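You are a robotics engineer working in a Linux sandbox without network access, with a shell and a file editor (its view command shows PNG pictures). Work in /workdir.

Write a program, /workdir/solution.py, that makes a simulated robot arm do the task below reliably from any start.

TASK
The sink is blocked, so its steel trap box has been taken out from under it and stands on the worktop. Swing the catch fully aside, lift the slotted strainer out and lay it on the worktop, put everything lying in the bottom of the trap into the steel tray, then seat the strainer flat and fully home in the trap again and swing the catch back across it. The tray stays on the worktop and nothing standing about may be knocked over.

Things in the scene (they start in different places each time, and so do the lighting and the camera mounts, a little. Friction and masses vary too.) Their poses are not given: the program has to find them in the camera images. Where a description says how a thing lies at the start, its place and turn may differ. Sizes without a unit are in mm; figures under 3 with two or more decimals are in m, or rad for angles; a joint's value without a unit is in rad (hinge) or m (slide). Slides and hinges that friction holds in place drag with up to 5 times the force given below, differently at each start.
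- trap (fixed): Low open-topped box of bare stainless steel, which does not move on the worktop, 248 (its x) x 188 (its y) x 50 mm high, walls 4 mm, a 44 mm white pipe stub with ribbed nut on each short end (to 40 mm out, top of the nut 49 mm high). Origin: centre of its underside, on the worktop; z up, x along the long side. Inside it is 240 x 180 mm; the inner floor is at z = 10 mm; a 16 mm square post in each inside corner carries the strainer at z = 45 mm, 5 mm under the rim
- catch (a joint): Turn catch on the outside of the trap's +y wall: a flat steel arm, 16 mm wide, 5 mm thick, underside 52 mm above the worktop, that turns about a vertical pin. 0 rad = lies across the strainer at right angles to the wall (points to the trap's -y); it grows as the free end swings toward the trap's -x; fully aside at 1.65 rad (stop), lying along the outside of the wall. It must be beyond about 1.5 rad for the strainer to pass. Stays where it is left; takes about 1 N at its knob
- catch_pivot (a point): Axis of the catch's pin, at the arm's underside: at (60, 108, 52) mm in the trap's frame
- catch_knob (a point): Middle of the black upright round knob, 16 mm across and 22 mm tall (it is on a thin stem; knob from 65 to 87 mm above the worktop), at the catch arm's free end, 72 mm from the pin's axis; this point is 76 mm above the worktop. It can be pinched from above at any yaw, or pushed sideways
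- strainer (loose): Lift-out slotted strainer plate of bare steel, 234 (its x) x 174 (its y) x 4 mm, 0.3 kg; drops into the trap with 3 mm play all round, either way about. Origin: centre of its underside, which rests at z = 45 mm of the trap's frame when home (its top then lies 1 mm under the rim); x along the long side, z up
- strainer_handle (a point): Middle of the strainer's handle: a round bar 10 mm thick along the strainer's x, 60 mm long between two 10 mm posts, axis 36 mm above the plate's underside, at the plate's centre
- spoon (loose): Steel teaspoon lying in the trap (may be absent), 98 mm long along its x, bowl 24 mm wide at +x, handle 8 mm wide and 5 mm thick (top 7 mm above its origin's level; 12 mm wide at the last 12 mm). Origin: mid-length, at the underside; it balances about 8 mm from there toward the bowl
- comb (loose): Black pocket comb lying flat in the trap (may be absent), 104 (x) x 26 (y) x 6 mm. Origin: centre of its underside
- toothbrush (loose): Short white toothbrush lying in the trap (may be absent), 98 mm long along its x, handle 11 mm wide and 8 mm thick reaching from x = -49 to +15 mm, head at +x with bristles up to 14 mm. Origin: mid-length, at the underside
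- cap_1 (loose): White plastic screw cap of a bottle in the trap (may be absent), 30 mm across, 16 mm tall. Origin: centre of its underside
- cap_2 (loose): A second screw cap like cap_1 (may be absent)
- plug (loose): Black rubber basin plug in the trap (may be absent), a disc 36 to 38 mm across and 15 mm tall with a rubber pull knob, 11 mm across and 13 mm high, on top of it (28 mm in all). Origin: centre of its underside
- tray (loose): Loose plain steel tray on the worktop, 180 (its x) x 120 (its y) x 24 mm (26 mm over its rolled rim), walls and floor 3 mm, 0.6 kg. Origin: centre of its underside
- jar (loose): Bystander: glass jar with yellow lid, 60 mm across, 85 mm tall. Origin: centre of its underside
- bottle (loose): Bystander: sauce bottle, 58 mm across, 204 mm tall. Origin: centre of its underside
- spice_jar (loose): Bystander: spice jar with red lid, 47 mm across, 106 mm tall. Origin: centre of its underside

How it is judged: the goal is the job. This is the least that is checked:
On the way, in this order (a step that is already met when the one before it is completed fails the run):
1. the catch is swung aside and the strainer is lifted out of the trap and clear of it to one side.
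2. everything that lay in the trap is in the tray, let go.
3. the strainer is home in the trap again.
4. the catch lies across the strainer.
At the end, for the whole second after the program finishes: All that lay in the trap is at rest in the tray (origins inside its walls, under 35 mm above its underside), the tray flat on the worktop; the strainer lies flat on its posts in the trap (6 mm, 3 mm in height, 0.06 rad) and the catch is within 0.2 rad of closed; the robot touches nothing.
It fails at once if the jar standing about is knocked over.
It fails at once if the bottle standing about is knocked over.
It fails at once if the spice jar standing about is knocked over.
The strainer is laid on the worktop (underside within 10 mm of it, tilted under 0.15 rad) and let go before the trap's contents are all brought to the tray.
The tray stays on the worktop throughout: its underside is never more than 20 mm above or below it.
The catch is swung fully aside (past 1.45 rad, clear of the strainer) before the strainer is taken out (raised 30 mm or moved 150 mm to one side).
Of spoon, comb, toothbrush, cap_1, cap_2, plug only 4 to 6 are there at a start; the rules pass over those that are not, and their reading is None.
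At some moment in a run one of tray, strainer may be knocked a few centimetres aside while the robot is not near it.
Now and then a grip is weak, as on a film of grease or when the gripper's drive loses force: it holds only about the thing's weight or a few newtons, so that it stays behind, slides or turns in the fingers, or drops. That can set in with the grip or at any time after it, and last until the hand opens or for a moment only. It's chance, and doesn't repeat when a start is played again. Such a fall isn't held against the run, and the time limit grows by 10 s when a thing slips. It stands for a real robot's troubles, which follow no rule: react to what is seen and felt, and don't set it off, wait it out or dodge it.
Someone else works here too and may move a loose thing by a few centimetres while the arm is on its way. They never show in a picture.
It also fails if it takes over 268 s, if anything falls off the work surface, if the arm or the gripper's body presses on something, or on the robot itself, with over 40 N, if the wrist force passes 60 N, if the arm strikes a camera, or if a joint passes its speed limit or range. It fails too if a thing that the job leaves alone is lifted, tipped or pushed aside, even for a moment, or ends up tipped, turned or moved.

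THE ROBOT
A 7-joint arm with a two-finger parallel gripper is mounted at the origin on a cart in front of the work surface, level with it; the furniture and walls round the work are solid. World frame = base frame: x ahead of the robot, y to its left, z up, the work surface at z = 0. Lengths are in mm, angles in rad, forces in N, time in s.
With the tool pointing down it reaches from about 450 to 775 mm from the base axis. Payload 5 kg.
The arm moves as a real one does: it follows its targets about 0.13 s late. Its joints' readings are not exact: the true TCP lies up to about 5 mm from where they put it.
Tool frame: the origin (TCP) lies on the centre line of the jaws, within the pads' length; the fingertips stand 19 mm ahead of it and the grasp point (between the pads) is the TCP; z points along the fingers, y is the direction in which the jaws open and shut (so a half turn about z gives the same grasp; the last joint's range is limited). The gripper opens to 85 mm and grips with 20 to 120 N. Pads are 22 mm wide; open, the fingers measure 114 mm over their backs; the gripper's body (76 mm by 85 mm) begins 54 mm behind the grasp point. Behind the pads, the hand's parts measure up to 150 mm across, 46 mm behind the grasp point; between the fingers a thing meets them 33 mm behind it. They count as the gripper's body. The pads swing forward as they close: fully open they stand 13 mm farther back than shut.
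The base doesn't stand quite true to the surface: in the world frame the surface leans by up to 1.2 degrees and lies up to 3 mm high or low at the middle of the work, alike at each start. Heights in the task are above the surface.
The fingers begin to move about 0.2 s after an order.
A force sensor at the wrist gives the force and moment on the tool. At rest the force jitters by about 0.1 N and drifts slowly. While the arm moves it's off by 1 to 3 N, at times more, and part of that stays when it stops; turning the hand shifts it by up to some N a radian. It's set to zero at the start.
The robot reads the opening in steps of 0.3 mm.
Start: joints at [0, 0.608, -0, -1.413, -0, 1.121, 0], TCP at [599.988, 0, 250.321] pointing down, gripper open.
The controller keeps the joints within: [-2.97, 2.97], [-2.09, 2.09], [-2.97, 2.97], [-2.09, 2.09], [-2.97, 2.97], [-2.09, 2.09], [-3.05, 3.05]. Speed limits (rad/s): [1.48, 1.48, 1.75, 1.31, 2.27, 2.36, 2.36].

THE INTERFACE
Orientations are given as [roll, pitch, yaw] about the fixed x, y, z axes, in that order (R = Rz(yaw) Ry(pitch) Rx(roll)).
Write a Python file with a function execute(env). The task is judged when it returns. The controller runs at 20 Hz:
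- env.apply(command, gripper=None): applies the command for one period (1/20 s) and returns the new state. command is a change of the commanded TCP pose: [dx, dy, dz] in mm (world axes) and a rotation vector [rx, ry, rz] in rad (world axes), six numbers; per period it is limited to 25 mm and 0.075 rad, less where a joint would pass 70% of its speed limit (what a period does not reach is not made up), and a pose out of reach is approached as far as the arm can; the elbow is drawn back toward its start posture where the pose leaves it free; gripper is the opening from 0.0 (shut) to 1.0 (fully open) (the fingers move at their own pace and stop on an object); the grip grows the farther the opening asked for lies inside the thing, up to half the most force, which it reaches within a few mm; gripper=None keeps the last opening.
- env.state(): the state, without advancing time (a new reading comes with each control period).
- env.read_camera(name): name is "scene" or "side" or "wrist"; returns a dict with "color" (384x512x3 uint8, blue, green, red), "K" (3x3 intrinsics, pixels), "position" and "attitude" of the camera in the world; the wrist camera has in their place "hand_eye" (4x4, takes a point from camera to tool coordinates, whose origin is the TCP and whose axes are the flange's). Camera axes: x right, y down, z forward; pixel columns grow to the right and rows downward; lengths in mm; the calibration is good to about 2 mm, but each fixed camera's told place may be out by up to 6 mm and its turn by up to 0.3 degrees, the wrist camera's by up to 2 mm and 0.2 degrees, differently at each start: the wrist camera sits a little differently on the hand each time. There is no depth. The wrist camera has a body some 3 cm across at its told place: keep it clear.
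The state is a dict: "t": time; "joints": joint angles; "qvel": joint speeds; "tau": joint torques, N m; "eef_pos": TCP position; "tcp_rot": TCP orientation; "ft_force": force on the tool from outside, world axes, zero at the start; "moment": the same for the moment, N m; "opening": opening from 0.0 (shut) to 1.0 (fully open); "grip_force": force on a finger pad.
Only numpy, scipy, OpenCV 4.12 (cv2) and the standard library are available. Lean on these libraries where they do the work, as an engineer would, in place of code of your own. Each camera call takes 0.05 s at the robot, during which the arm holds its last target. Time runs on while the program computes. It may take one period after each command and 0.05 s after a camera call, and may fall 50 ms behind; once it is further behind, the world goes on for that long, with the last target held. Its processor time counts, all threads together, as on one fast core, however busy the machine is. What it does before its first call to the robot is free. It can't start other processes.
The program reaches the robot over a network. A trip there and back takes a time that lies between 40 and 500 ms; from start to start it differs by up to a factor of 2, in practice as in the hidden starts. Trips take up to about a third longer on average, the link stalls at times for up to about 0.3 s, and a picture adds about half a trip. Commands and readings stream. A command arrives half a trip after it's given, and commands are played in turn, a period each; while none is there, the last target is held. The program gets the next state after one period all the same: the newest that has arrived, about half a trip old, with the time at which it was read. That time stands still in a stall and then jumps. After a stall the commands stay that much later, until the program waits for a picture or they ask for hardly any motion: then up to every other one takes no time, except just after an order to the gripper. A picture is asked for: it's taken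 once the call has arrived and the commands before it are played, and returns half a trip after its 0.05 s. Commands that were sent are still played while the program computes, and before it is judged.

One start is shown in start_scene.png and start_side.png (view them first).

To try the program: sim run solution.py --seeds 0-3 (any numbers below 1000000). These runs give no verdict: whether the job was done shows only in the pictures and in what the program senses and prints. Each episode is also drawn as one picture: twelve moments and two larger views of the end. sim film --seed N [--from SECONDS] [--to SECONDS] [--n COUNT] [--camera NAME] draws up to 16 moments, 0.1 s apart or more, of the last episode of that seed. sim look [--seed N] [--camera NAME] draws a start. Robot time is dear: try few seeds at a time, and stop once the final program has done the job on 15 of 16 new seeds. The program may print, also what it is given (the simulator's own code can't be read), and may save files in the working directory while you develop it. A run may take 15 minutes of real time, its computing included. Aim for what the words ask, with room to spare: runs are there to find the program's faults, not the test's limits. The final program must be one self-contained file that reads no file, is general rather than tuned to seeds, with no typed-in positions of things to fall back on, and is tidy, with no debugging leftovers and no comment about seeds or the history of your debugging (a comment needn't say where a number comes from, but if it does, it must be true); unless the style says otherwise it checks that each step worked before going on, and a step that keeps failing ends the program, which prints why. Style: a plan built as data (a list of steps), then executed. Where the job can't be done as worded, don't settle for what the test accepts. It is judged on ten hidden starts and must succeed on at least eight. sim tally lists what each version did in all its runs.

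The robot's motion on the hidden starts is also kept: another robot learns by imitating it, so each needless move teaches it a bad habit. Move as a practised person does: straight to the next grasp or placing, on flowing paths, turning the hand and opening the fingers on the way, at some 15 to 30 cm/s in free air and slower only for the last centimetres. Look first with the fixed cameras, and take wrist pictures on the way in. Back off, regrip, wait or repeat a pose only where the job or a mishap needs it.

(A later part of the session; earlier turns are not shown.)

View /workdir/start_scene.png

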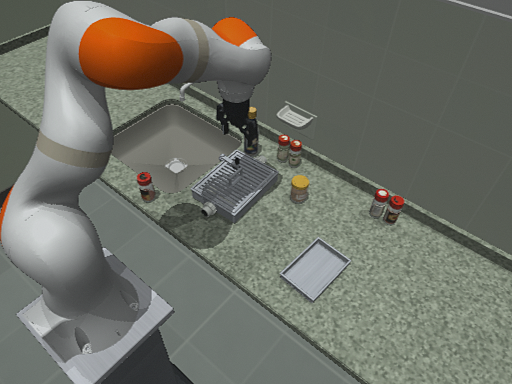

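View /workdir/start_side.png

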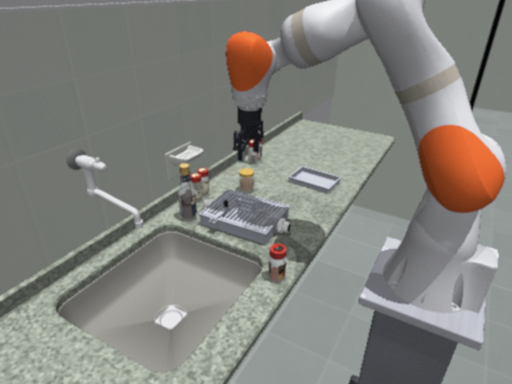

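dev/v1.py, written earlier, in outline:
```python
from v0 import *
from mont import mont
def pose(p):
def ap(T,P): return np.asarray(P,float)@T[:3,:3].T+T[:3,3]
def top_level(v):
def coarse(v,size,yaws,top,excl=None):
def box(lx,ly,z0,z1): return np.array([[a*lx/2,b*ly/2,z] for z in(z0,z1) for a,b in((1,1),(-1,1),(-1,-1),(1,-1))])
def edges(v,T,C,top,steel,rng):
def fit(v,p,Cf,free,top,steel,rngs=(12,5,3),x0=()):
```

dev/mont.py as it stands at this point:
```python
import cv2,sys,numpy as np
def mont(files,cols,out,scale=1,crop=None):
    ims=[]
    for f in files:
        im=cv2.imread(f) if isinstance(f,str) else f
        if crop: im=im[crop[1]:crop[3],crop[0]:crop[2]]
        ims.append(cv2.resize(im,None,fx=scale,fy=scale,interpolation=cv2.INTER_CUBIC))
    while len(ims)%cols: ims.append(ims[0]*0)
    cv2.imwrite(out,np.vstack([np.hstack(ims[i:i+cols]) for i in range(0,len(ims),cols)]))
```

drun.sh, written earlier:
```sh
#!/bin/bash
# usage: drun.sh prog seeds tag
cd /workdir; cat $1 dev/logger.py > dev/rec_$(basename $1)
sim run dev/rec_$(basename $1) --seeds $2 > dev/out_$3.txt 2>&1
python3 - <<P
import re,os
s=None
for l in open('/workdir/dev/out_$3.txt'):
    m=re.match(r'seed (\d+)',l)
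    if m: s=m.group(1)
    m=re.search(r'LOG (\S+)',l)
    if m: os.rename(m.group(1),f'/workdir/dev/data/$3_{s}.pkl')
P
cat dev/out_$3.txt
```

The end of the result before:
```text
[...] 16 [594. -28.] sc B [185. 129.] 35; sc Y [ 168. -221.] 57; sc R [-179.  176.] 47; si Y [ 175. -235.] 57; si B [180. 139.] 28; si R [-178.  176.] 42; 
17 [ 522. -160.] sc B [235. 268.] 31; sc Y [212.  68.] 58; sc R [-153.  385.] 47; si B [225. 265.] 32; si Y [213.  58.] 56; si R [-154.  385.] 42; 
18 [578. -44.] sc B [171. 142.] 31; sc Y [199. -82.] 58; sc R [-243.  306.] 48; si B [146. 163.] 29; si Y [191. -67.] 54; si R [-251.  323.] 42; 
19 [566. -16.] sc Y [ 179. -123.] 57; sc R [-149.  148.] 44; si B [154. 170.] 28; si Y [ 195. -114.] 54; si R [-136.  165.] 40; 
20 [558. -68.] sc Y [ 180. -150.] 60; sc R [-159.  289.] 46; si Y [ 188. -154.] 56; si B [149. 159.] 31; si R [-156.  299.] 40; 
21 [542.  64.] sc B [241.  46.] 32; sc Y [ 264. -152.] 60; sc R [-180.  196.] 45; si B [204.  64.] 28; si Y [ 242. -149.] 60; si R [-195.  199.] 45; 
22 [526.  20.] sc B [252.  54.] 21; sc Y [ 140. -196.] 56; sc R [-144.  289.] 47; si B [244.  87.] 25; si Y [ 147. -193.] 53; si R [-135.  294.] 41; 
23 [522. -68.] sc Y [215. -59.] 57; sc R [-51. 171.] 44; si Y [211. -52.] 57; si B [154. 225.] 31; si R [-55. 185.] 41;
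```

```bash
cd /workdir/dev; cat > t5.py <<'E'
from v1 import *
r=pickle.load(open('data/ex1_9.pkl','rb'))
for s in r['steps']:
    if 23.5<s[2]['t']<24.6: print(round(s[2]['t'],2),s[2]['eef_pos'].round(), np.linalg.norm(s[2]['eef_pos']-[502,-417,8]).round())
# heights of the yellow caps by triangulation
for s in (0,6,7,12,16,17,18,21):
    d=pickle.load(open(f'data/start_{s}.pkl','rb'));rays=[]
    for c in('scene','side'):
        v=View(d,c);h=cv2.cvtColor(v.color,cv2.COLOR_BGR2HSV)
        m=(h[...,0]>=16)&(h[...,0]<=30)&(h[...,1]>105)&(h[...,2]>45)
        n,l,st,ce=cv2.connectedComponentsWithStats(m.astype('u1'));ok=[i for i in range(1,n) if 25<st[i,4]<600 and ce[i][1]>95]
        ok.sort(key=lambda i:ce[i][0]);rays.append([(v.t,v.R@np.linalg.solve(v.K,[*ce[i],1])) for i in ok])
    for a,b in zip(*rays):
        k=np.linalg.lstsq(np.c_[a[1],-b[1]],b[0]-a[0])[0];print(s,((a[0]+k[0]*a[1]+b[0]+k[1]*b[1])/2).round(),end=' ')
    print()
E
python3 t5.py
cat > core.py <<'E'
"""Empties a sink trap: catch aside, strainer out, contents into the tray, strainer back, catch shut.

All planning is done in the worktop's frame (z = 0 on the worktop, mm and rad).
A hand pose is (x, y, z, yaw) of the TCP with the fingers square to the worktop.
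"""
from collections import namedtuple

import cv2
import numpy as np
from scipy.optimize import least_squares
from scipy.spatial.transform import Rotation

cv2.setNumThreads(1)

# ---------------------------------------------------------------- geometry


def frame(x=0.0, y=0.0, z=0.0, yaw=0.0, roll=0.0, pitch=0.0):
    matrix = np.eye(4)
    matrix[:3, :3] = Rotation.from_euler("xyz", [roll, pitch, yaw]).as_matrix()
    matrix[:3, 3] = x, y, z
    return matrix


def transform(matrix, points):
    return np.asarray(points, float) @ matrix[:3, :3].T + matrix[:3, 3]


def local(pose, points):
    """Points as seen from a pose."""
    return transform(np.linalg.inv(frame(*pose)), points)


def wrap(angle, period=2 * np.pi):
    return (angle + period / 2) % period - period / 2


def grid(x0, x1, y0, y1, step, z):
    x, y = np.meshgrid(np.arange(x0, x1, step), np.arange(y0, y1, step), indexing="ij")
    return np.stack([x, y, np.full(x.shape, z)], -1).astype(float)


def corners(length, width, *heights):
    return np.array([[a * length / 2, b * width / 2, z] for z in heights
                     for a, b in ((1, 1), (-1, 1), (-1, -1), (1, -1))])


# How the worktop lies under the robot's base, from touching it with the fingertips.
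WORKTOP = frame(z=6.7, roll=-0.0112, pitch=0.007)
TO_WORKTOP = np.linalg.inv(WORKTOP)
PERIOD = 0.05
FULL_OPENING = 85.0
TRAP_HULL = np.r_[corners(248, 188, 0), corners(250, 190, 49, 51)]
TRAY_HULL = np.r_[corners(180, 120, 0), corners(184, 124, 23, 25)]
STRAINER_HULL = corners(234, 174, 0, 4)


class StepFailed(Exception):
    pass


def tip_reach(opening):
    """How far the fingertips stand ahead of the TCP; they swing back as the hand opens."""
    return 19.0 + 0.935 * (np.sqrt(57.15 ** 2 - (opening / 2 - 4.9) ** 2) - 56.94)


# ---------------------------------------------------------------- motion

Leg = namedtuple("Leg", "pose speed blend opening", defaults=(280.0, 40.0, None))


def joint_angles(poses):
    """Base, shoulder, elbow and last joint for hand poses, with the elbow up."""
    x, y, z, yaw = poses.T
    out, up = np.hypot(x, y), z - 75.0
    span = np.minimum(np.hypot(out, up), 815.0)
    elbow = np.arccos(np.clip((span ** 2 - 420.0 ** 2 - 400.0 ** 2) / (2 * 420.0 * 400.0), -1, 1))
    shoulder = np.arctan2(out, up) - np.arctan2(400 * np.sin(elbow), 420 + 400 * np.cos(elbow))
    base = np.arctan2(y, x)
    return np.stack([base, shoulder, elbow, base - yaw], -1)


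def trajectory(start, legs, acceleration=800.0):
    """One pose per period along the legs, corners rounded, and the leg each pose belongs to."""
    scale = np.array([1, 1, 1, 150.0])
    knots = np.array([start] + [leg.pose for leg in legs], float) * scale
    chords = np.diff(knots, axis=0)
    lengths = np.linalg.norm(chords, axis=1) + 1e-9
    share = np.r_[1.0, np.full(max(len(legs) - 2, 0), 0.5), 1.0][-len(legs):]
    points, owner, here = [knots[:1]], [[0]], knots[0]
    for i, leg in enumerate(legs):
        last = i == len(legs) - 1
        cut = 0 if last else min(leg.blend, share[i] * lengths[i], share[i + 1] * lengths[i + 1])
        before = knots[i + 1] - chords[i] * cut / lengths[i]
        after = before if last else knots[i + 1] + chords[i + 1] * cut / lengths[i + 1]
        line = np.linspace(here, before, int(np.linalg.norm(before - here) * 2) + 2)[1:]
        t = np.linspace(0, 1, int(cut * 4) + 2)[1:, None]
        bend = (1 - t) ** 2 * before + 2 * t * (1 - t) * knots[i + 1] + t ** 2 * after
        points += [line, bend]
        owner += [np.full(len(line), i), np.where(t[:, 0] > 0.5, min(i + 1, len(legs) - 1), i)]
        here = after
    points, owner = np.concatenate(points), np.concatenate(owner)
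    keep = np.r_[True, np.linalg.norm(np.diff(points, axis=0), axis=1) > 1e-4]
    points, owner = points[keep], owner[keep]
    if len(points) < 3:
        return knots[-1:] / scale, [len(legs) - 1]
    gaps = np.linalg.norm(np.diff(points, axis=0), axis=1)
    along = np.r_[0, np.cumsum(gaps)]
    tangent = np.gradient(points, along, axis=0)
    curvature = np.linalg.norm(np.gradient(tangent, along, axis=0), axis=1)
    joint_rate = np.abs(np.gradient(joint_angles(points / scale), along, axis=0))
    speed = np.min([np.array([leg.speed for leg in legs])[owner],
                    np.sqrt(1.5 * acceleration / (curvature + 1e-9)),
                    1.3 * scale[3] / (np.abs(tangent[:, 3]) + 1e-9),
                    (np.array([0.85, 0.85, 0.75, 1.4]) / (joint_rate + 1e-9)).min(1)], 0)
    speed[[0, -1]] = 0
    gain = 2 * acceleration * along
    squared = np.minimum(np.minimum.accumulate(speed ** 2 - gain) + gain,
                         np.minimum.accumulate((speed ** 2 + gain)[::-1])[::-1] - gain)
    speed = np.sqrt(np.maximum(squared, 0))
    times = np.r_[0, np.cumsum(2 * gaps / (speed[1:] + speed[:-1] + 1e-6))]
    ticks = np.linspace(0, times[-1], int(np.ceil(times[-1] / PERIOD)) + 1)[1:]
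    poses = np.stack([np.interp(ticks, times, column) for column in points.T], -1) / scale
    return poses, owner[np.minimum(np.searchsorted(times, ticks), len(owner) - 1)]


class Arm:
    """Streams hand poses to the controller and keeps track of what it has been told."""

    def __init__(self, env):
        self.env = env
        self.state = env.state()
        self.target = self.measured()
        self.pose = np.r_[self.target[:3, 3], np.arctan2(self.target[1, 0], self.target[0, 0])]
        self.ordered = FULL_OPENING

    def measured(self):
        roll, pitch, yaw = self.state["tcp_rot"]
        return TO_WORKTOP @ frame(*self.state["eef_pos"], yaw, roll, pitch)

    @property
    def opening(self):
        return self.state["opening"] * FULL_OPENING

    @property
    def force(self):
        return np.array(self.state["ft_force"], float)

    def send(self, pose):
        goal = frame(*pose, roll=np.pi)
        turn = Rotation.from_matrix(goal[:3, :3] @ self.target[:3, :3].T).as_rotvec()
        shift = goal[:3, 3] - self.target[:3, 3]
        command = np.r_[WORKTOP[:3, :3] @ shift, WORKTOP[:3, :3] @ turn]
        self.state = self.env.apply(command, self.ordered / FULL_OPENING)
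        self.target, self.pose = goal, np.array(pose, float)

    def hold(self, periods):
        for _ in range(periods):
            self.send(self.pose)

    def move(self, *legs, stop=None):
        """Follows the legs; returns False if stop() ended the move early."""
        for pose, index in zip(*trajectory(self.pose, legs)):
            if legs[index].opening is not None:
                self.ordered = legs[index].opening
            self.send(pose)
            if stop and stop():
                return False
        return True

    def lag(self):
        return np.linalg.norm(self.measured()[:3, 3] - self.pose[:3])

    def settle(self, within=0.5):
        for _ in range(16):
            if self.lag() < within:
                return
            self.hold(1)

    def grip(self, opening):
        """Orders an opening and waits until the fingers have got there or stopped on a thing."""
        self.ordered, began, before = opening, self.state["t"], self.state
        for _ in range(40):
            self.hold(1)
            fresh = self.state["t"] > before["t"]
            still = abs(self.state["opening"] - before["opening"]) < 0.006
            if abs(self.opening - opening) < 1 or (fresh and still and self.state["t"] > began + 0.45):
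                break
            before = self.state
        return self.opening

    def picture(self, name="wrist"):
        if name == "wrist":
            self.settle(2.0)
        shot = self.env.read_camera(name)
        self.state = self.env.state()
        if name == "wrist":
            return Picture(shot, self.measured() @ np.asarray(shot["hand_eye"]))
        roll, pitch, yaw = shot["attitude"]
        return Picture(shot, TO_WORKTOP @ frame(*shot["position"], yaw, roll, pitch))


# ---------------------------------------------------------------- seeing


class Picture:
    """A camera image with its pose. Chroma (greenness) tells steel from worktop in light and shade."""

    def __init__(self, shot, pose):
        self.color, self.K, self.pose = shot["color"], np.asarray(shot["K"], float), pose
        linear = self.color.astype(np.float32)
        self.grey = cv2.transform(linear, np.full((1, 3), 1 / 3))
        self.chroma = cv2.transform(cv2.log(linear + 4), np.array([[-0.65, 1.0, -0.35]]))

    def project(self, points):
        rays = (np.asarray(points, float) - self.pose[:3, 3]) @ self.pose[:3, :3] @ self.K.T
        return rays[..., :2] / np.maximum(rays[..., 2:], 1e-3)

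    def at_height(self, pixel, z):
        ray = self.pose[:3, :3] @ np.linalg.solve(self.K, [pixel[0], pixel[1], 1.0])
        return self.pose[:3, 3] + ray * (z - self.pose[2, 3]) / ray[2]

    @staticmethod
    def sample(image, pixels):
        values = cv2.remap(image, pixels.astype(np.float32), None, cv2.INTER_LINEAR)
        inside = (pixels >= 0).all(-1) & (pixels <= np.array(image.shape[1::-1]) - 1).all(-1)
        values[~inside] = np.nan
        return values

    def chroma_at(self, pixels):
        return np.where(self.sample(self.grey, pixels) > 28, self.sample(self.chroma, pixels), np.nan)

    def worktop_chroma(self):
        return np.nanpercentile(self.chroma_at(self.project(grid(350, 860, -750, 140, 6, 0))), 65)


def search_box(picture, size, yaws, skip=()):
    cell = 4
    ground = grid(330, 890, -780, 200, cell, size[2] / 2)
    steel = np.nan_to_num(np.clip((picture.worktop_chroma() - picture.chroma_at(picture.project(ground))) / 0.06, 0, 1))
    steel[ground[..., 1] > 160] = 0.3
    for pose, (length, width) in skip:
        steel[(np.abs(local(pose, ground)[..., :2]) < [length / 2, width / 2]).all(-1)] = 0
    radius = int((np.hypot(*size[:2]) / 2 + 35) / cell)
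    x, y = np.mgrid[-radius:radius + 1, -radius:radius + 1] * cell
    best = (-1, None)
    for yaw in yaws:
        outside = np.maximum(np.abs(x * np.cos(yaw) + y * np.sin(yaw)) - size[0] / 2,
                             np.abs(y * np.cos(yaw) - x * np.sin(yaw)) - size[1] / 2)
        body, ring = outside < 0, np.abs(outside - 0.3 * size[2] - 10) < 10
        score = cv2.filter2D(steel, -1, np.float32(body / body.sum() - ring / ring.sum()), borderType=cv2.BORDER_REPLICATE)
        peak = np.unravel_index(score.argmax(), score.shape)
        if score[peak] > best[0]:
            best = (score[peak], np.r_[ground[peak][:2], 0, yaw])
    return best


def outline_edges(picture, pose, hull, levels, reach):
    """Where the picture turns from steel to worktop near the outline of a convex body."""
    pixels = picture.project(transform(frame(*pose), hull))
    ring = cv2.convexHull(pixels.astype(np.float32), returnPoints=False)[:, 0]
    points, normals = [], []
    for a, b in zip(ring, np.roll(ring, -1)):
        side = pixels[b] - pixels[a]
        length = np.hypot(*side)
        if length > 10:
            t = np.linspace(3 / length, 1 - 3 / length, min(int(length / 3), 70))[:, None]
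            normal = np.array([side[1], -side[0]]) / length
            points.append(hull[a] * (1 - t) + hull[b] * t)
            normals.append(np.tile(normal * np.sign(normal @ (pixels[a] - pixels.mean(0))), (len(t), 1)))
    points, normals = np.concatenate(points), np.concatenate(normals)
    start = picture.project(transform(frame(*pose), points))
    half = 8
    offsets = np.arange(-2 * reach - half, 2 * reach + half + 1) / 2
    across = start[:, None] + normals[:, None] * offsets[:, None]
    along = (normals[:, ::-1] * [1, -1])[:, None]
    profile = np.mean([picture.chroma_at(across + k * along) for k in (-1, 0, 1)], 0)
    profile = np.nan_to_num(np.clip((profile - levels[0]) / (levels[1] - levels[0]), -0.3, 1.3), nan=0.5)
    windows = np.lib.stride_tricks.sliding_window_view(profile, 2 * half, axis=1)
    step = (windows[..., half:].mean(-1) - windows[..., :half].mean(-1)).argmax(1)
    window = windows[np.arange(len(points)), step]
    inner, outer = window[:, :5].mean(1), window[:, -5:].mean(1)
    rise = (window[:, 4:-4] - inner[:, None]).sum(1) / np.maximum(outer - inner, 0.3)
    edge = start + normals * (offsets[step + half] + 1.75 - rise / 2)[:, None]
    good = (inner < 0.3) & (outer > 0.65)
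    return points[good], normals[good], edge[good], good.mean()


def fit_outline(picture, pose, hull, steel, free=(0, 1, 3), reaches=(12, 5, 3)):
    pose, free = np.array(pose, float), list(free)
    levels = steel, picture.worktop_chroma()
    for reach in reaches:
        points, normals, edges, share = outline_edges(picture, pose, hull, levels, reach)

        def misfit(values):
            pose[free] = values
            return ((picture.project(transform(frame(*pose), points)) - edges) * normals).sum(1)
        fit = least_squares(misfit, pose[free], loss="soft_l1" if reach > 4 else "cauchy", f_scale=0.5, x_scale="jac", max_nfev=12)
        pose[free] = fit.x
    return pose, share * np.mean(np.abs(fit.fun) < 1.5)


def steel_chroma(picture, trap):
    return np.nanmedian(picture.chroma_at(picture.project(transform(frame(*trap), grid(-90, 90, -70, 70, 4, 50)))))


def find_knob(picture, trap):
    angles = np.arange(-0.3, 1.75, 0.005)
    ring = [[r * np.cos(a), r * np.sin(a), z] for r, z in ((0, 87), (6.5, 87), (6.5, 76)) for a in np.arange(8) * np.pi / 4]
    points = knob_place(trap, angles, 0)[:, None] + ring
    dark = np.nan_to_num(picture.sample(picture.grey, picture.project(points)), nan=255).mean(1)
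    near = np.abs(angles - angles[dark.argmin()]) < 0.1
    weight = np.maximum(dark.min() + 6 - dark, 0) * near
    return (angles * weight).sum() / weight.sum(), dark.min()


def knob_place(trap, angle, z):
    return transform(frame(*trap), np.stack([60 - 72 * np.sin(angle), 108 - 72 * np.cos(angle), z + 0 * angle], -1))
E
cat > ex2_tail.py <<'E'

def execute(env):
    np.set_printoptions(precision=2,suppress=True)
    arm=Arm(env); sc=arm.picture('scene'); arm.picture('side'); w=arm.picture()
    _,t0=search_box(sc,(248,188,50),np.arange(-.5,.51,.06))
    t0,_=fit_outline(sc,t0,TRAP_HULL,steel_chroma(sc,t0))
    _,tray=search_box(sc,(180,120,26),np.arange(0,np.pi,.1),[(t0,(330,220))])
    tray,_=fit_outline(sc,tray,TRAY_HULL,steel_chroma(sc,t0))
    trap,q=fit_outline(w,t0,TRAP_HULL,steel_chroma(w,t0),(0,1,2,3)); print(t0,trap,q,tray,arm.state['t'])
    tray[:2]+=trap[:2]-t0[:2]
    a0,dk=find_knob(w,trap); print('knob',a0,dk)
    trap[2]=0
    T=lambda x,y,z,yaw=0:np.r_[transform(frame(*trap),[x,y,z]),trap[3]+yaw]
    Y=trap[3]-np.pi/2
    K=lambda a,z:np.r_[knob_place(trap,np.array(a),z),Y]
    arm.move(Leg(K(a0,150),opening=34)); p=arm.picture()
    t2,q=fit_outline(p,trap,TRAP_HULL,steel_chroma(p,trap),(0,1,2,3));print('trap -90',t2,q,find_knob(p,t2))
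    trap[:2]=t2[:2]; a0=find_knob(p,t2)[0]
    arm.move(Leg(K(a0,92),120)); print('grip',arm.grip(14),arm.state['grip_force'],arm.force)
    F=[]
    arm.move(*[Leg(K(a,92),90,5) for a in np.linspace(a0,1.62,24)[1:]],stop=lambda:F.append(arm.force) or np.linalg.norm(arm.force)>35)
    arm.settle(); print(np.array(F)[::3].T,arm.force); arm.grip(28)
    arm.move(Leg(K(1.62,125),blend=15),Leg(T(-10,0,160))); p=arm.picture()
    t3,q=fit_outline(p,trap,TRAP_HULL,steel_chroma(p,trap),(0,1,2,3));print('trap 0',t3,q,find_knob(p,t3))
    trap[:2]=t3[:2]
    arm.move(Leg(T(0,0,86),120)); print('grip',arm.grip(0),arm.state['grip_force'],arm.force)
    arm.move(Leg(T(0,0,125),80)); arm.picture(); print(arm.force)
    site=np.r_[470,-590,0,0] if tray[1]>-380 else np.r_[500,(tray[1]+trap[1])/2-5,0,0]
    arm.move(Leg(T(-60,-60,125)),Leg(site+[0,0,125,0]),Leg(site+[0,0,47,0],100)); arm.picture(); f0=arm.force
    while arm.pose[2]>36 and (arm.force-f0)[2]<2.5: arm.send(arm.pose-[0,0,.2,0])
    print('laid',arm.measured()[2,3],arm.force-f0); arm.hold(6); print(arm.measured()[2,3],arm.pose[2],arm.force-f0)
    arm.grip(30); arm.move(Leg(site+[-10,0,140,0])); arm.picture(); arm.picture('scene')
    arm.move(Leg(T(-20,0,220))); arm.picture(); arm.picture('scene'); arm.picture('side')
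    for pose in (T(0,30,170,-np.pi/2),T(70,0,110,-np.pi/2),T(0,0,110,-np.pi/2),T(-70,0,110,-np.pi/2)):
        arm.move(Leg(pose)); p=arm.picture(); print(*fit_outline(p,trap,TRAP_HULL,steel_chroma(p,trap),(0,1,2,3)))
    for pose in (T(-40,-130,40,-np.pi/2),):
        arm.move(Leg(pose+[0,0,70,0],opening=0),Leg(pose+[0,0,-15,0],80)); arm.hold(8); f0=arm.force
        while arm.pose[2]>12 and (arm.force-f0)[2]<2: arm.send(arm.pose-[0,0,.1,0])
        print('touch',arm.measured()[:3,3]-[0,0,19],arm.force-f0)
        arm.move(Leg(pose+[0,0,90,0]))
E
cat core.py ex2_tail.py > ex2.py; ./drun.sh dev/ex2.py 3 ex2
```

```text
23.52 [ 715. -278.  130.] 282.0
23.57 [ 712. -281.  130.] 279.0
23.62 [ 709. -284.  130.] 275.0
23.67 [ 707. -287.  130.] 271.0
23.72 [ 703. -291.  130.] 267.0
23.77 [ 700. -295.  130.] 263.0
23.82 [ 697. -299.  130.] 258.0
23.87 [ 693. -303.  130.] 254.0
23.92 [ 689. -307.  130.] 249.0
23.97 [ 686. -312.  130.] 244.0
24.02 [ 682. -316.  130.] 239.0
24.07 [ 678. -321.  130.] 234.0
24.12 [ 673. -326.  130.] 229.0
24.16 [ 670. -330.  130.] 225.0
24.22 [ 665. -336.  130.] 219.0
24.27 [ 660. -341.  130.] 213.0
24.32 [ 655. -347.  130.] 208.0
24.37 [ 651. -352.  130.] 203.0
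24.42 [ 646. -358.  130.] 198.0
24.47 [ 641. -364.  130.] 192.0
24.52 [ 636. -369.  130.] 187.0
24.57 [ 631. -375.  130.] 182.0
0 [785.  78. 180.] 0 [761. -65.  70.] 
6 [787.  84. 189.] 6 [ 735. -240.   84.] 
7 [782.  86. 185.] 7 [ 751. -174.   76.] 
12 [807.  60. 182.] 12 [ 691. -169.   76.] 
16 [789.  91. 191.] 16 [ 745. -261.   86.] 
17 [766.  89. 195.] 17 [ 734. -108.   85.] 
18 [775.  69. 184.] 18 [ 764. -158.   73.] 
21 [780.  80. 187.] 21 [ 776. -122.   79.] 
seed 3: stopped at 8.25 s: the force at the wrist passed 60 N (8.25 s, 0.15 s of it while the program computed)
  peaks (forces smoothed over 0.04 s; joint_speed as a share of its limit): {'wrist_N': 60.12, 'joint_speed': 0.53}
  printed:
    [595.4  -32.43   0.     0.04] [598.45 -28.     3.61   0.04] 0.867704280155642 [ 500.92 -322.91    0.      2.13] 0.35
    knob 0.02222429666881687 19.522978
    trap -90 [598.42 -29.07   0.9    0.03] 0.5714285714285714 (np.float64(1.6382609638736667), np.float32(24.092123))
    grip 13.893618266978923 0.0 [-0.36 -0.58 -0.75]
    [[-0.36]
     [-0.63]
     [-0.68]] [-0.6  -0.65 -0.42]
    trap 0 [598.14 -28.88   2.66   0.04] 0.539568345323741 (np.float64(0.024541343262335685), np.float32(23.445639))
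    grip 7.6858313817330215 58.56057822704315 [-0.91 -0.27  4.69]
seed 3 drawn, picture: /workdir/pics/film_26_3.png
1 run
```

```bash
cd /workdir/dev; python3 - <<'E'
s=open('core.py').read()
s=s.replace('''# ---------------------------------------------------------------- motion
''','''def hand_outline(opening):
    """Convex pieces, in the tool frame, that together cover the hand as the wrist camera sees it."""
    gap, tip = opening / 2, tip_reach(opening)
    sections = [[(12, gap - 1.5, gap + 8.5, tip + 1), (13, gap - 1.5, gap + 10, tip - 40)],
                [(8, gap + 2, gap + 16, tip - 14), (12, gap, gap + 19, tip - 42)],
                [(15, gap - 3, gap + 35, tip - 43), (22, 0, 78, -72), (22, 0, 30, -45)],
                [(40, 0, 45, -58), (40, 0, 78, -90)]]
    return [np.array([[a * x, side * y, z] for x, y0, y1, z in piece for y in (y0, y1) for a in (-1, 1)])
            for piece in sections for side in (-1, 1)]


# ---------------------------------------------------------------- motion
''')
s=s.replace('''            return Picture(shot, self.measured() @ np.asarray(shot["hand_eye"]))''','''            tool = self.measured()
            return Picture(shot, tool @ np.asarray(shot["hand_eye"]),
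                           [transform(tool, piece) for piece in hand_outline(self.opening)])''')
s=s.replace("def __init__(self, shot, pose):","def __init__(self, shot, pose, hidden=()):")
s=s.replace('''np.array([[-0.65, 1.0, -0.35]]))
''','''np.array([[-0.65, 1.0, -0.35]]))
        mask = np.zeros(self.grey.shape, np.uint8)
        for piece in hidden:
            cv2.fillConvexPoly(mask, cv2.convexHull(np.round(self.project(piece)).astype(np.int32)), 1)
        self.grey[mask > 0] = self.chroma[mask > 0] = np.nan
''')
open('core.py','w').write(s)
E
cat > lib.py <<'E'
import pickle,numpy as np,cv2,sys,time,glob
from mont import mont
np.set_printoptions(precision=2,suppress=True,linewidth=200)
def load(tag): return pickle.load(open(f'/workdir/dev/data/{tag}.pkl','rb'))
def pic(S,rec):
    n,shot,st=rec[:3]
    class E:
        def state(s): return st
        def read_camera(s,n): return shot
    a=S.Arm(E()); p=a.picture(n); p.hand=a.pose; p.opening=a.opening; p.t=st['t']; return p
gam=lambda im:(255*(im/255.)**.6).astype('u1')
E
cat > t6.py <<'E'
from lib import *
import core as S
ims=[]
for rec in load('ex1_9')['pics'][:6]:
    p=pic(S,rec);im=gam(p.color);c,_=cv2.findContours(np.isnan(p.grey).astype('u1'),cv2.RETR_LIST,cv2.CHAIN_APPROX_NONE);cv2.drawContours(im,c,-1,(0,0,255),1);ims.append(im[200:])
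mont(ims,2,'o.png',1.8)
E
python3 t6.py
```

View /workdir/dev/o.png

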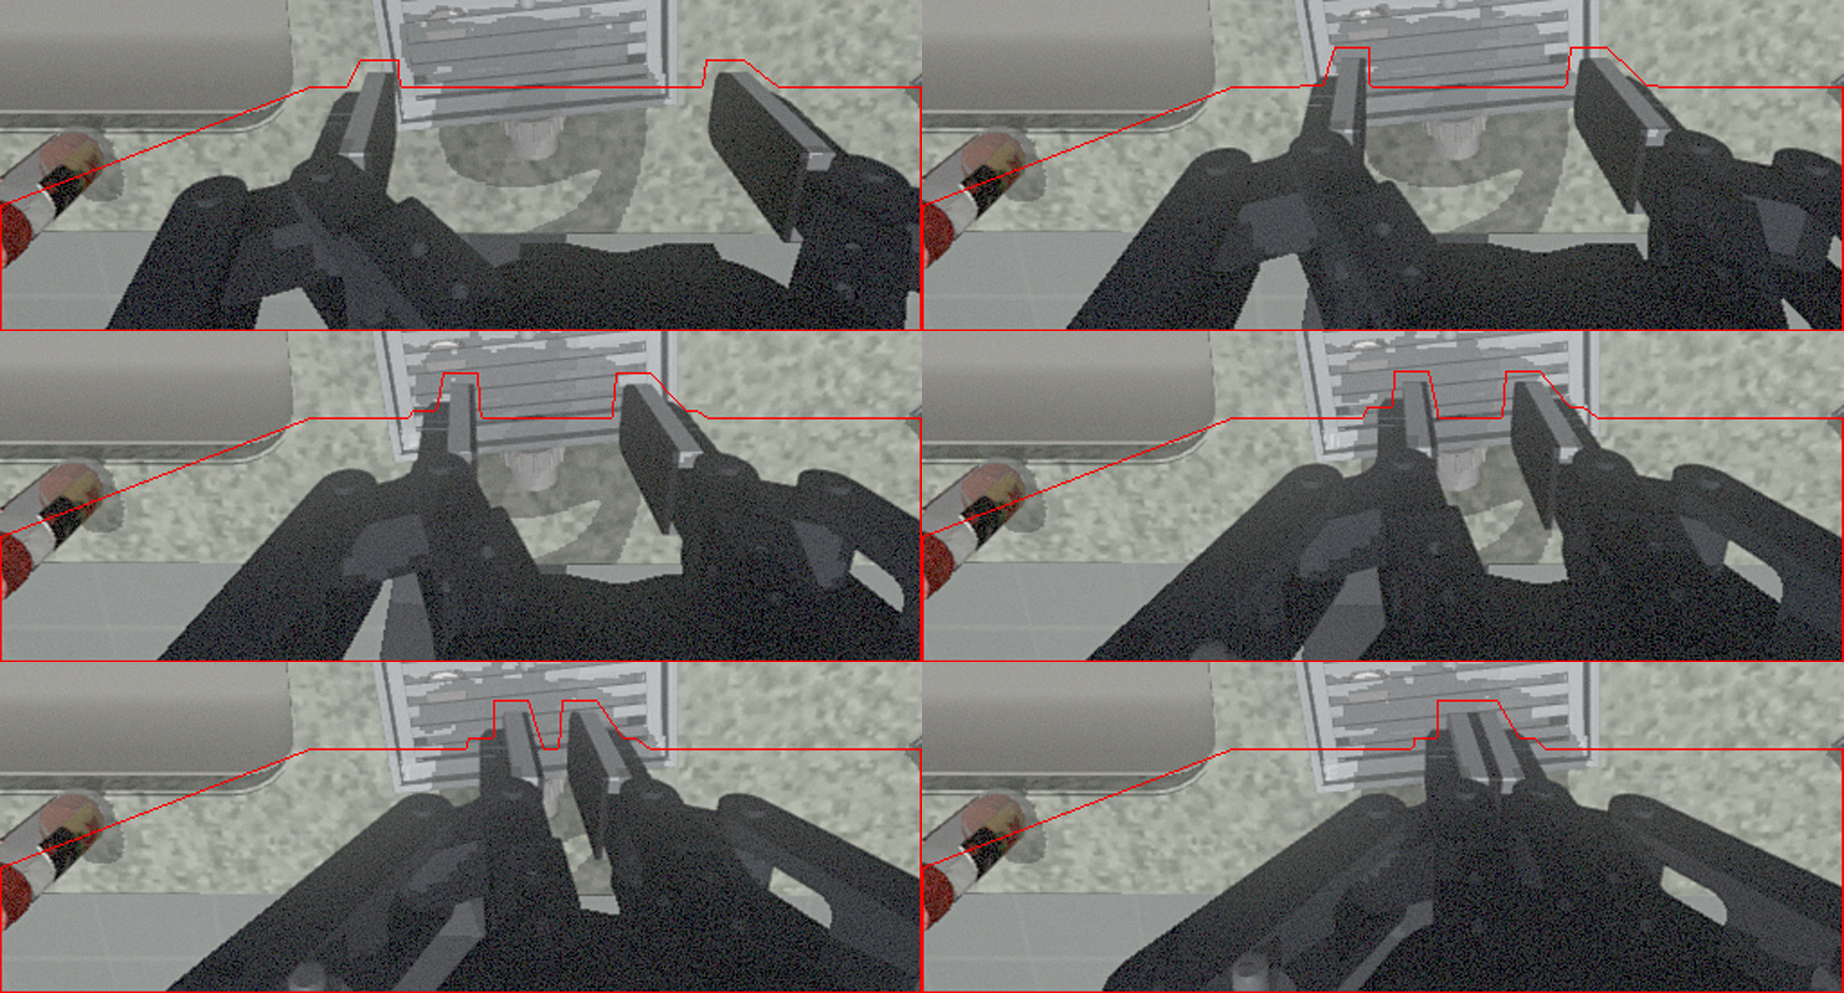

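```bash
cd /workdir/dev; python3 - <<'E'
s=open('core.py').read()
a=s.index("                [(8, gap + 2");b=s.index("    return [np.array([[a * x")
s=s[:a]+'''                [(10, gap + 3, gap + 17, tip - 14), (15, gap - 2, gap + 18, tip - 41), (22, gap / 2 - 5, gap + 8, tip - 58)],
                [(11, gap + 5, gap + 36, tip - 45), (12, 0, 80, -90), (15, 0, 30, -52)]]
'''+s[b:]
open('core.py','w').write(s)
s=open('ex2_tail.py').read()
s=s.replace("print('grip',arm.grip(14),arm.state['grip_force'],arm.force)","print('grip',arm.grip(14),arm.state['grip_force'],arm.force); assert arm.state['grip_force']>1")
s=s.replace("    trap[:2]=t3[:2]\n","    trap[:2]=t3[:2]; assert find_knob(p,t3)[0]>1.52\n")
s=s.replace("Leg(T(-10,0,160))","Leg(T(-40,10,170))")
open('ex2_tail.py','w').write(s)
E
python3 t6.py; cat core.py ex2_tail.py > ex2.py; ./drun.sh dev/ex2.py 3 ex2
```

View /workdir/dev/o.png

```text
seed 3: ran (9.24 s, 0.09 s of it while the program computed)
  peaks (forces smoothed over 0.04 s; joint_speed as a share of its limit): {'wrist_N': 24.41, 'joint_speed': 0.54}
  printed:
    [595.4  -32.43   0.     0.04] [598.45 -28.04   3.57   0.04] 0.7898832684824902 [ 500.92 -322.91    0.      2.13] 0.35
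    knob 0.02202179993839202 19.438938
    trap -90 [598.45 -29.06   0.82   0.03] 0.5178571428571429 (np.float64(0.028273741346744596), np.float32(25.49482))
    grip 14.484836065573768 29.275303781032562 [-1.73 -1.05  2.88]
    [[ -1.59   5.87   9.86   8.9    7.98   8.02   8.26   5.87   0.35  -8.69]
     [ -1.07  -1.38 -10.16  -8.27  -8.42  -8.14  -7.41  -8.98 -10.46 -11.59]
     [  2.86   0.04  -3.27  -1.41  -0.35   0.07  -0.33   1.13   4.43  11.87]] [-14.48  -9.89  16.49]
    Traceback (most recent call last):
      File "/workdir/dev/rec_ex2.py", line 389, in execute
        try: _inner(r)
             ~~~~~~^^^
      File "/workdir/dev/rec_ex2.py", line 358, in execute
        t3,q=fit_outline(p,trap,TRAP_HULL,steel_chroma(p,trap),(0,1,2,3));print('trap 0',t3,q,find_knob(p,t3))
             ~~~~~~~~~~~^^^^^^^^^^^^^^^^^^^^^^^^^^^^^^^^^^^^^^^^^^^^^^^^^
      File "/workdir/dev/rec_ex2.py", line 309, in fit_outline
        points, normals, edges, share = outline_edges(picture, pose, hull, levels, reach)
                                        ~~~~~~~~~~~~~^^^^^^^^^^^^^^^^^^^^^^^^^^^^^^^^^^^^
      File "/workdir/dev/rec_ex2.py", line 287, in outline_edges
        points, normals = np.concatenate(points), np.concatenate(normals)
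                          ~~~~~~~~~~~~~~^^^^^^^^
    ValueError: need at least one array to concatenate
    
    LOG /workdir/dev/data/r_2355.pkl
seed 3 drawn, picture: /workdir/pics/film_27_3.png
1 run
```

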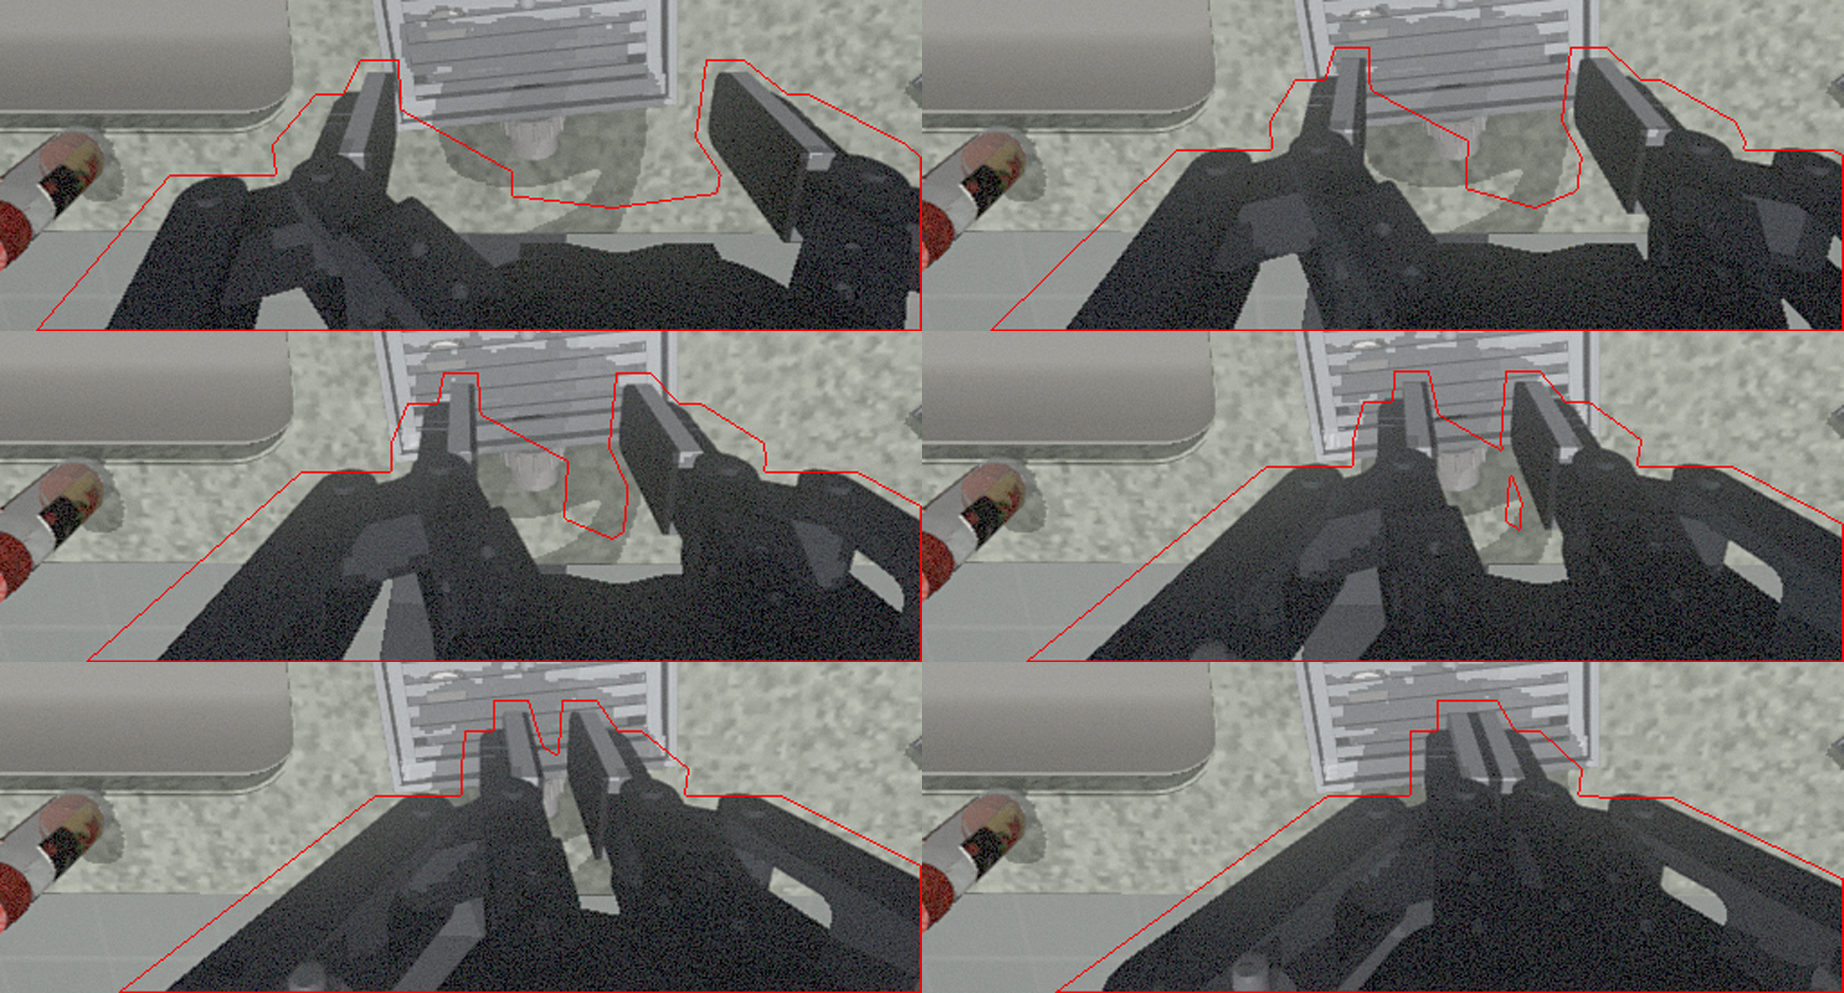

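```bash
cd /workdir/dev; cat > t7.py <<'E'
from lib import *
import core as S
r=load('ex2_3');ims=[]
trap=np.array([598.45,-29,0,.035])
for rec in r['pics'][2:]:
    p=pic(S,rec);im=gam(p.color);print(p.hand,S.steel_chroma(p,trap),p.worktop_chroma())
    pts,n,e,sh=S.outline_edges(p,trap,S.TRAP_HULL,(S.steel_chroma(p,trap),p.worktop_chroma()),12)
    for u in e: cv2.circle(im,tuple(np.round(u).astype(int)),1,(0,0,255),-1)
    ims.append(im)
mont(ims,3,'o.png',1.3)
E
python3 t7.py
```

View /workdir/dev/o.png

```text
[598.27  -2.79 247.8   -0.  ] -0.024410361 0.08133114
[655.36  10.07 150.14  -1.53] -0.024004316 0.0317794
[558.14 -20.46 169.96   0.03] -0.023295809 0.07596751
```

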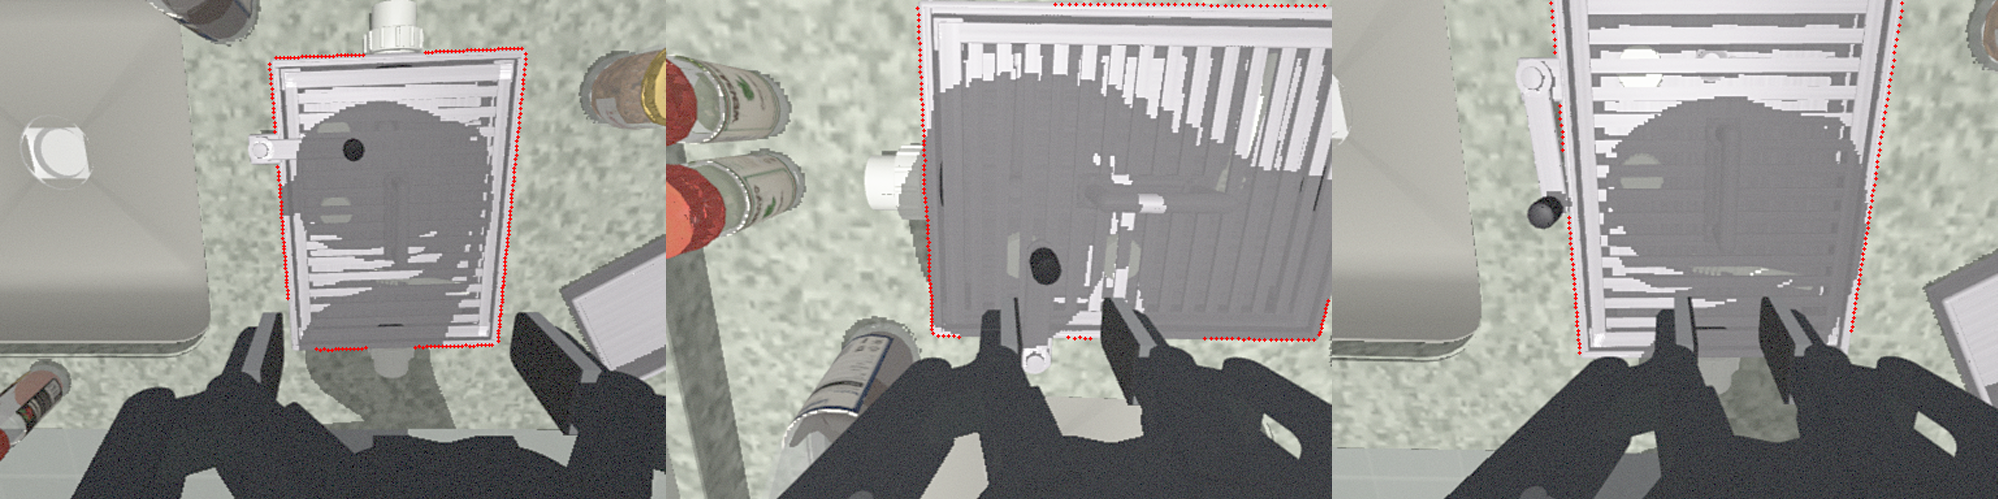

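```bash
cd /workdir/dev; python3 - <<'E'
s=open('core.py').read()
s=s.replace("(15, gap - 2, gap + 18, tip - 41), (22, gap / 2 - 5, gap + 8, tip - 58)]","(12, gap - 1, gap + 18, tip - 41), (16, gap / 2 - 2, gap + 8, tip - 60)]")
a=s.index("def fit_outline");b=s.index("def steel_chroma")
s=s[:a]+'''def fit_outline(picture, guess, hull, levels, free=(0, 1, 3), reaches=(12, 5, 3)):
    pose, free = np.array(guess, float), list(free)
    slack = np.array([10, 10, 10, 0.05, 0.1, 0.1])[free]
    for reach in reaches:
        points, normals, edges, share = outline_edges(picture, pose, hull, levels, reach)

        def misfit(values):
            pose[free] = values
            return np.r_[((picture.project(transform(frame(*pose), points)) - edges) * normals).sum(1),
                         (values - guess[free]) / slack]
        fit = least_squares(misfit, pose[free], loss="soft_l1" if reach > 4 else "cauchy", f_scale=0.5, x_scale=slack, max_nfev=12)
        pose[free] = fit.x
    return pose, share * np.mean(np.abs(fit.fun) < 1.5)


'''+s[b:]
open('core.py','w').write(s)
s=open('ex2_tail.py').read()
s=s.replace("TRAP_HULL,steel_chroma(sc,t0)","TRAP_HULL,LS").replace("TRAY_HULL,steel_chroma(sc,t0)","TRAY_HULL,LS").replace("steel_chroma(w,t0)","LW").replace("steel_chroma(p,trap)","LW")
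s=s.replace("    t0,_=fit","    LS=steel_chroma(sc,t0),sc.worktop_chroma();LW=steel_chroma(w,t0),w.worktop_chroma()\n    t0,_=fit")
s=s.replace("np.r_[knob_place(trap,np.array(a),z),Y]","np.r_[knob_place(trap,np.array(a),z),trap[3]+1.25-a*.68]")
s=s.replace("arm.grip(14),arm.state['grip_force'],arm.force); assert arm.state['grip_force']>1","arm.grip(19),arm.state['grip_force'],arm.force)").replace("Leg(K(a,92),90,5)","Leg(K(a,92),150,5)").replace("a0,1.62,24","a0,1.65,24").replace("K(1.62,125)","K(1.65,125)")
s=s.replace("T(-40,10,170)","T(-10,10,160)")
open('ex2_tail.py','w').write(s)
E
cat core.py ex2_tail.py > ex2.py; ./drun.sh dev/ex2.py 3,16 ex2
```

```text
seed 3: ran (31.31 s, 0.09 s of it while the program computed)
  peaks (forces smoothed over 0.04 s; joint_speed as a share of its limit): {'wrist_N': 11.12, 'joint_speed': 0.56}; upsets: ['tray was moved 25 mm at 9.3 s', 'strainer knocked at 29.9 s']
  printed:
    [595.45 -32.4    0.     0.04] [598.46 -28.04   3.54   0.04] 0.8093385214007782 [ 500.93 -322.89    0.      2.13] 0.35
    knob 0.022313433263761246 19.36331
    trap -90 [598.11 -29.51   1.84   0.04] 0.4580979284369115 (np.float64(0.023035835067412146), np.float32(24.36149))
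    grip 19.21457845433255 0.0 [-0.28 -0.54 -0.23]
    [[-0.17  0.16  3.18  1.74  1.69  0.11 -0.27 -0.52 -1.55 -2.23 -3.1 ]
     [-0.18  0.11 -3.83 -8.18 -7.03 -6.99 -7.05 -5.69 -6.04 -4.35 -3.1 ]
     [-0.38 -0.7  -1.58 -1.21 -0.24 -0.58 -0.34 -0.36 -0.99  0.68  0.06]] [-2.03 -3.5  -0.37]
    trap 0 [597.3  -28.37   2.57   0.04] 0.3958085705348765 (np.float64(1.5892868793672688), np.float32(47.694653))
    grip 7.6858313817330215 58.565524220466614 [-0.75 -0.48  4.09]
    [-0.31  0.07 -3.8 ]
    laid 40.607868012523554 [-0.58  1.51  5.07]
    40.48831497862517 39.9999999999999 [-1.54  2.75 13.59]
    [597.62 -29.77   1.15   0.02] 0.7464285714285714
    [599.   -30.91   0.5    0.04] 0.3107142857142857
    [597.38 -30.84   0.74   0.04] 0.525
    [597.06 -30.82   1.27   0.04] 0.4392857142857143
    touch [ 562.09 -159.74   -0.08] [-1.2   0.43  5.36]
    LOG /workdir/dev/data/r_2425.pkl
seed 16: stopped at 10.82 s: the force at the wrist passed 60 N (10.82 s, 0.1 s of it while the program computed)
  peaks (forces smoothed over 0.04 s; joint_speed as a share of its limit): {'wrist_N': 64.19, 'joint_speed': 0.47}
  printed:
    [589.41 -33.7    0.    -0.06] [588.41 -33.67   4.21  -0.06] 0.797739484899018 [ 516.63 -417.05    0.      2.24] 0.325
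    knob 0.1021783302254865 45.762466
    trap -90 [588.65 -36.38   1.84  -0.05] 0.4615741815648943 (np.float64(0.10330894926342968), np.float32(41.049046))
    grip 18.91896955503513 0.0 [ 0.74 -0.01 -0.21]
    [[  0.85   1.15   4.3    2.05   0.92  -1.92  -1.5   -2.75  -4.01  -4.31]
     [ -0.01   0.33  -5.62 -11.85 -12.11 -11.58 -10.01  -8.98  -7.85  -6.67]
     [ -0.22   0.33  -1.98  -0.1   -0.38   0.16   0.5    0.35   0.54   0.81]] [-4.14 -6.12  0.53]
    trap 0 [587.61 -34.06   2.91  -0.06] 0.5828199715676561 (np.float64(1.5667552378999896), np.float32(41.40111))
    grip 7.6858313817330215 58.575530648231506 [-0.98  0.05  5.48]
    [-0.01 -0.16 -2.83]
seed 3 drawn, picture: /workdir/pics/film_29_3.png
seed 16 drawn, picture: /workdir/pics/film_29_16.png
2 run
```

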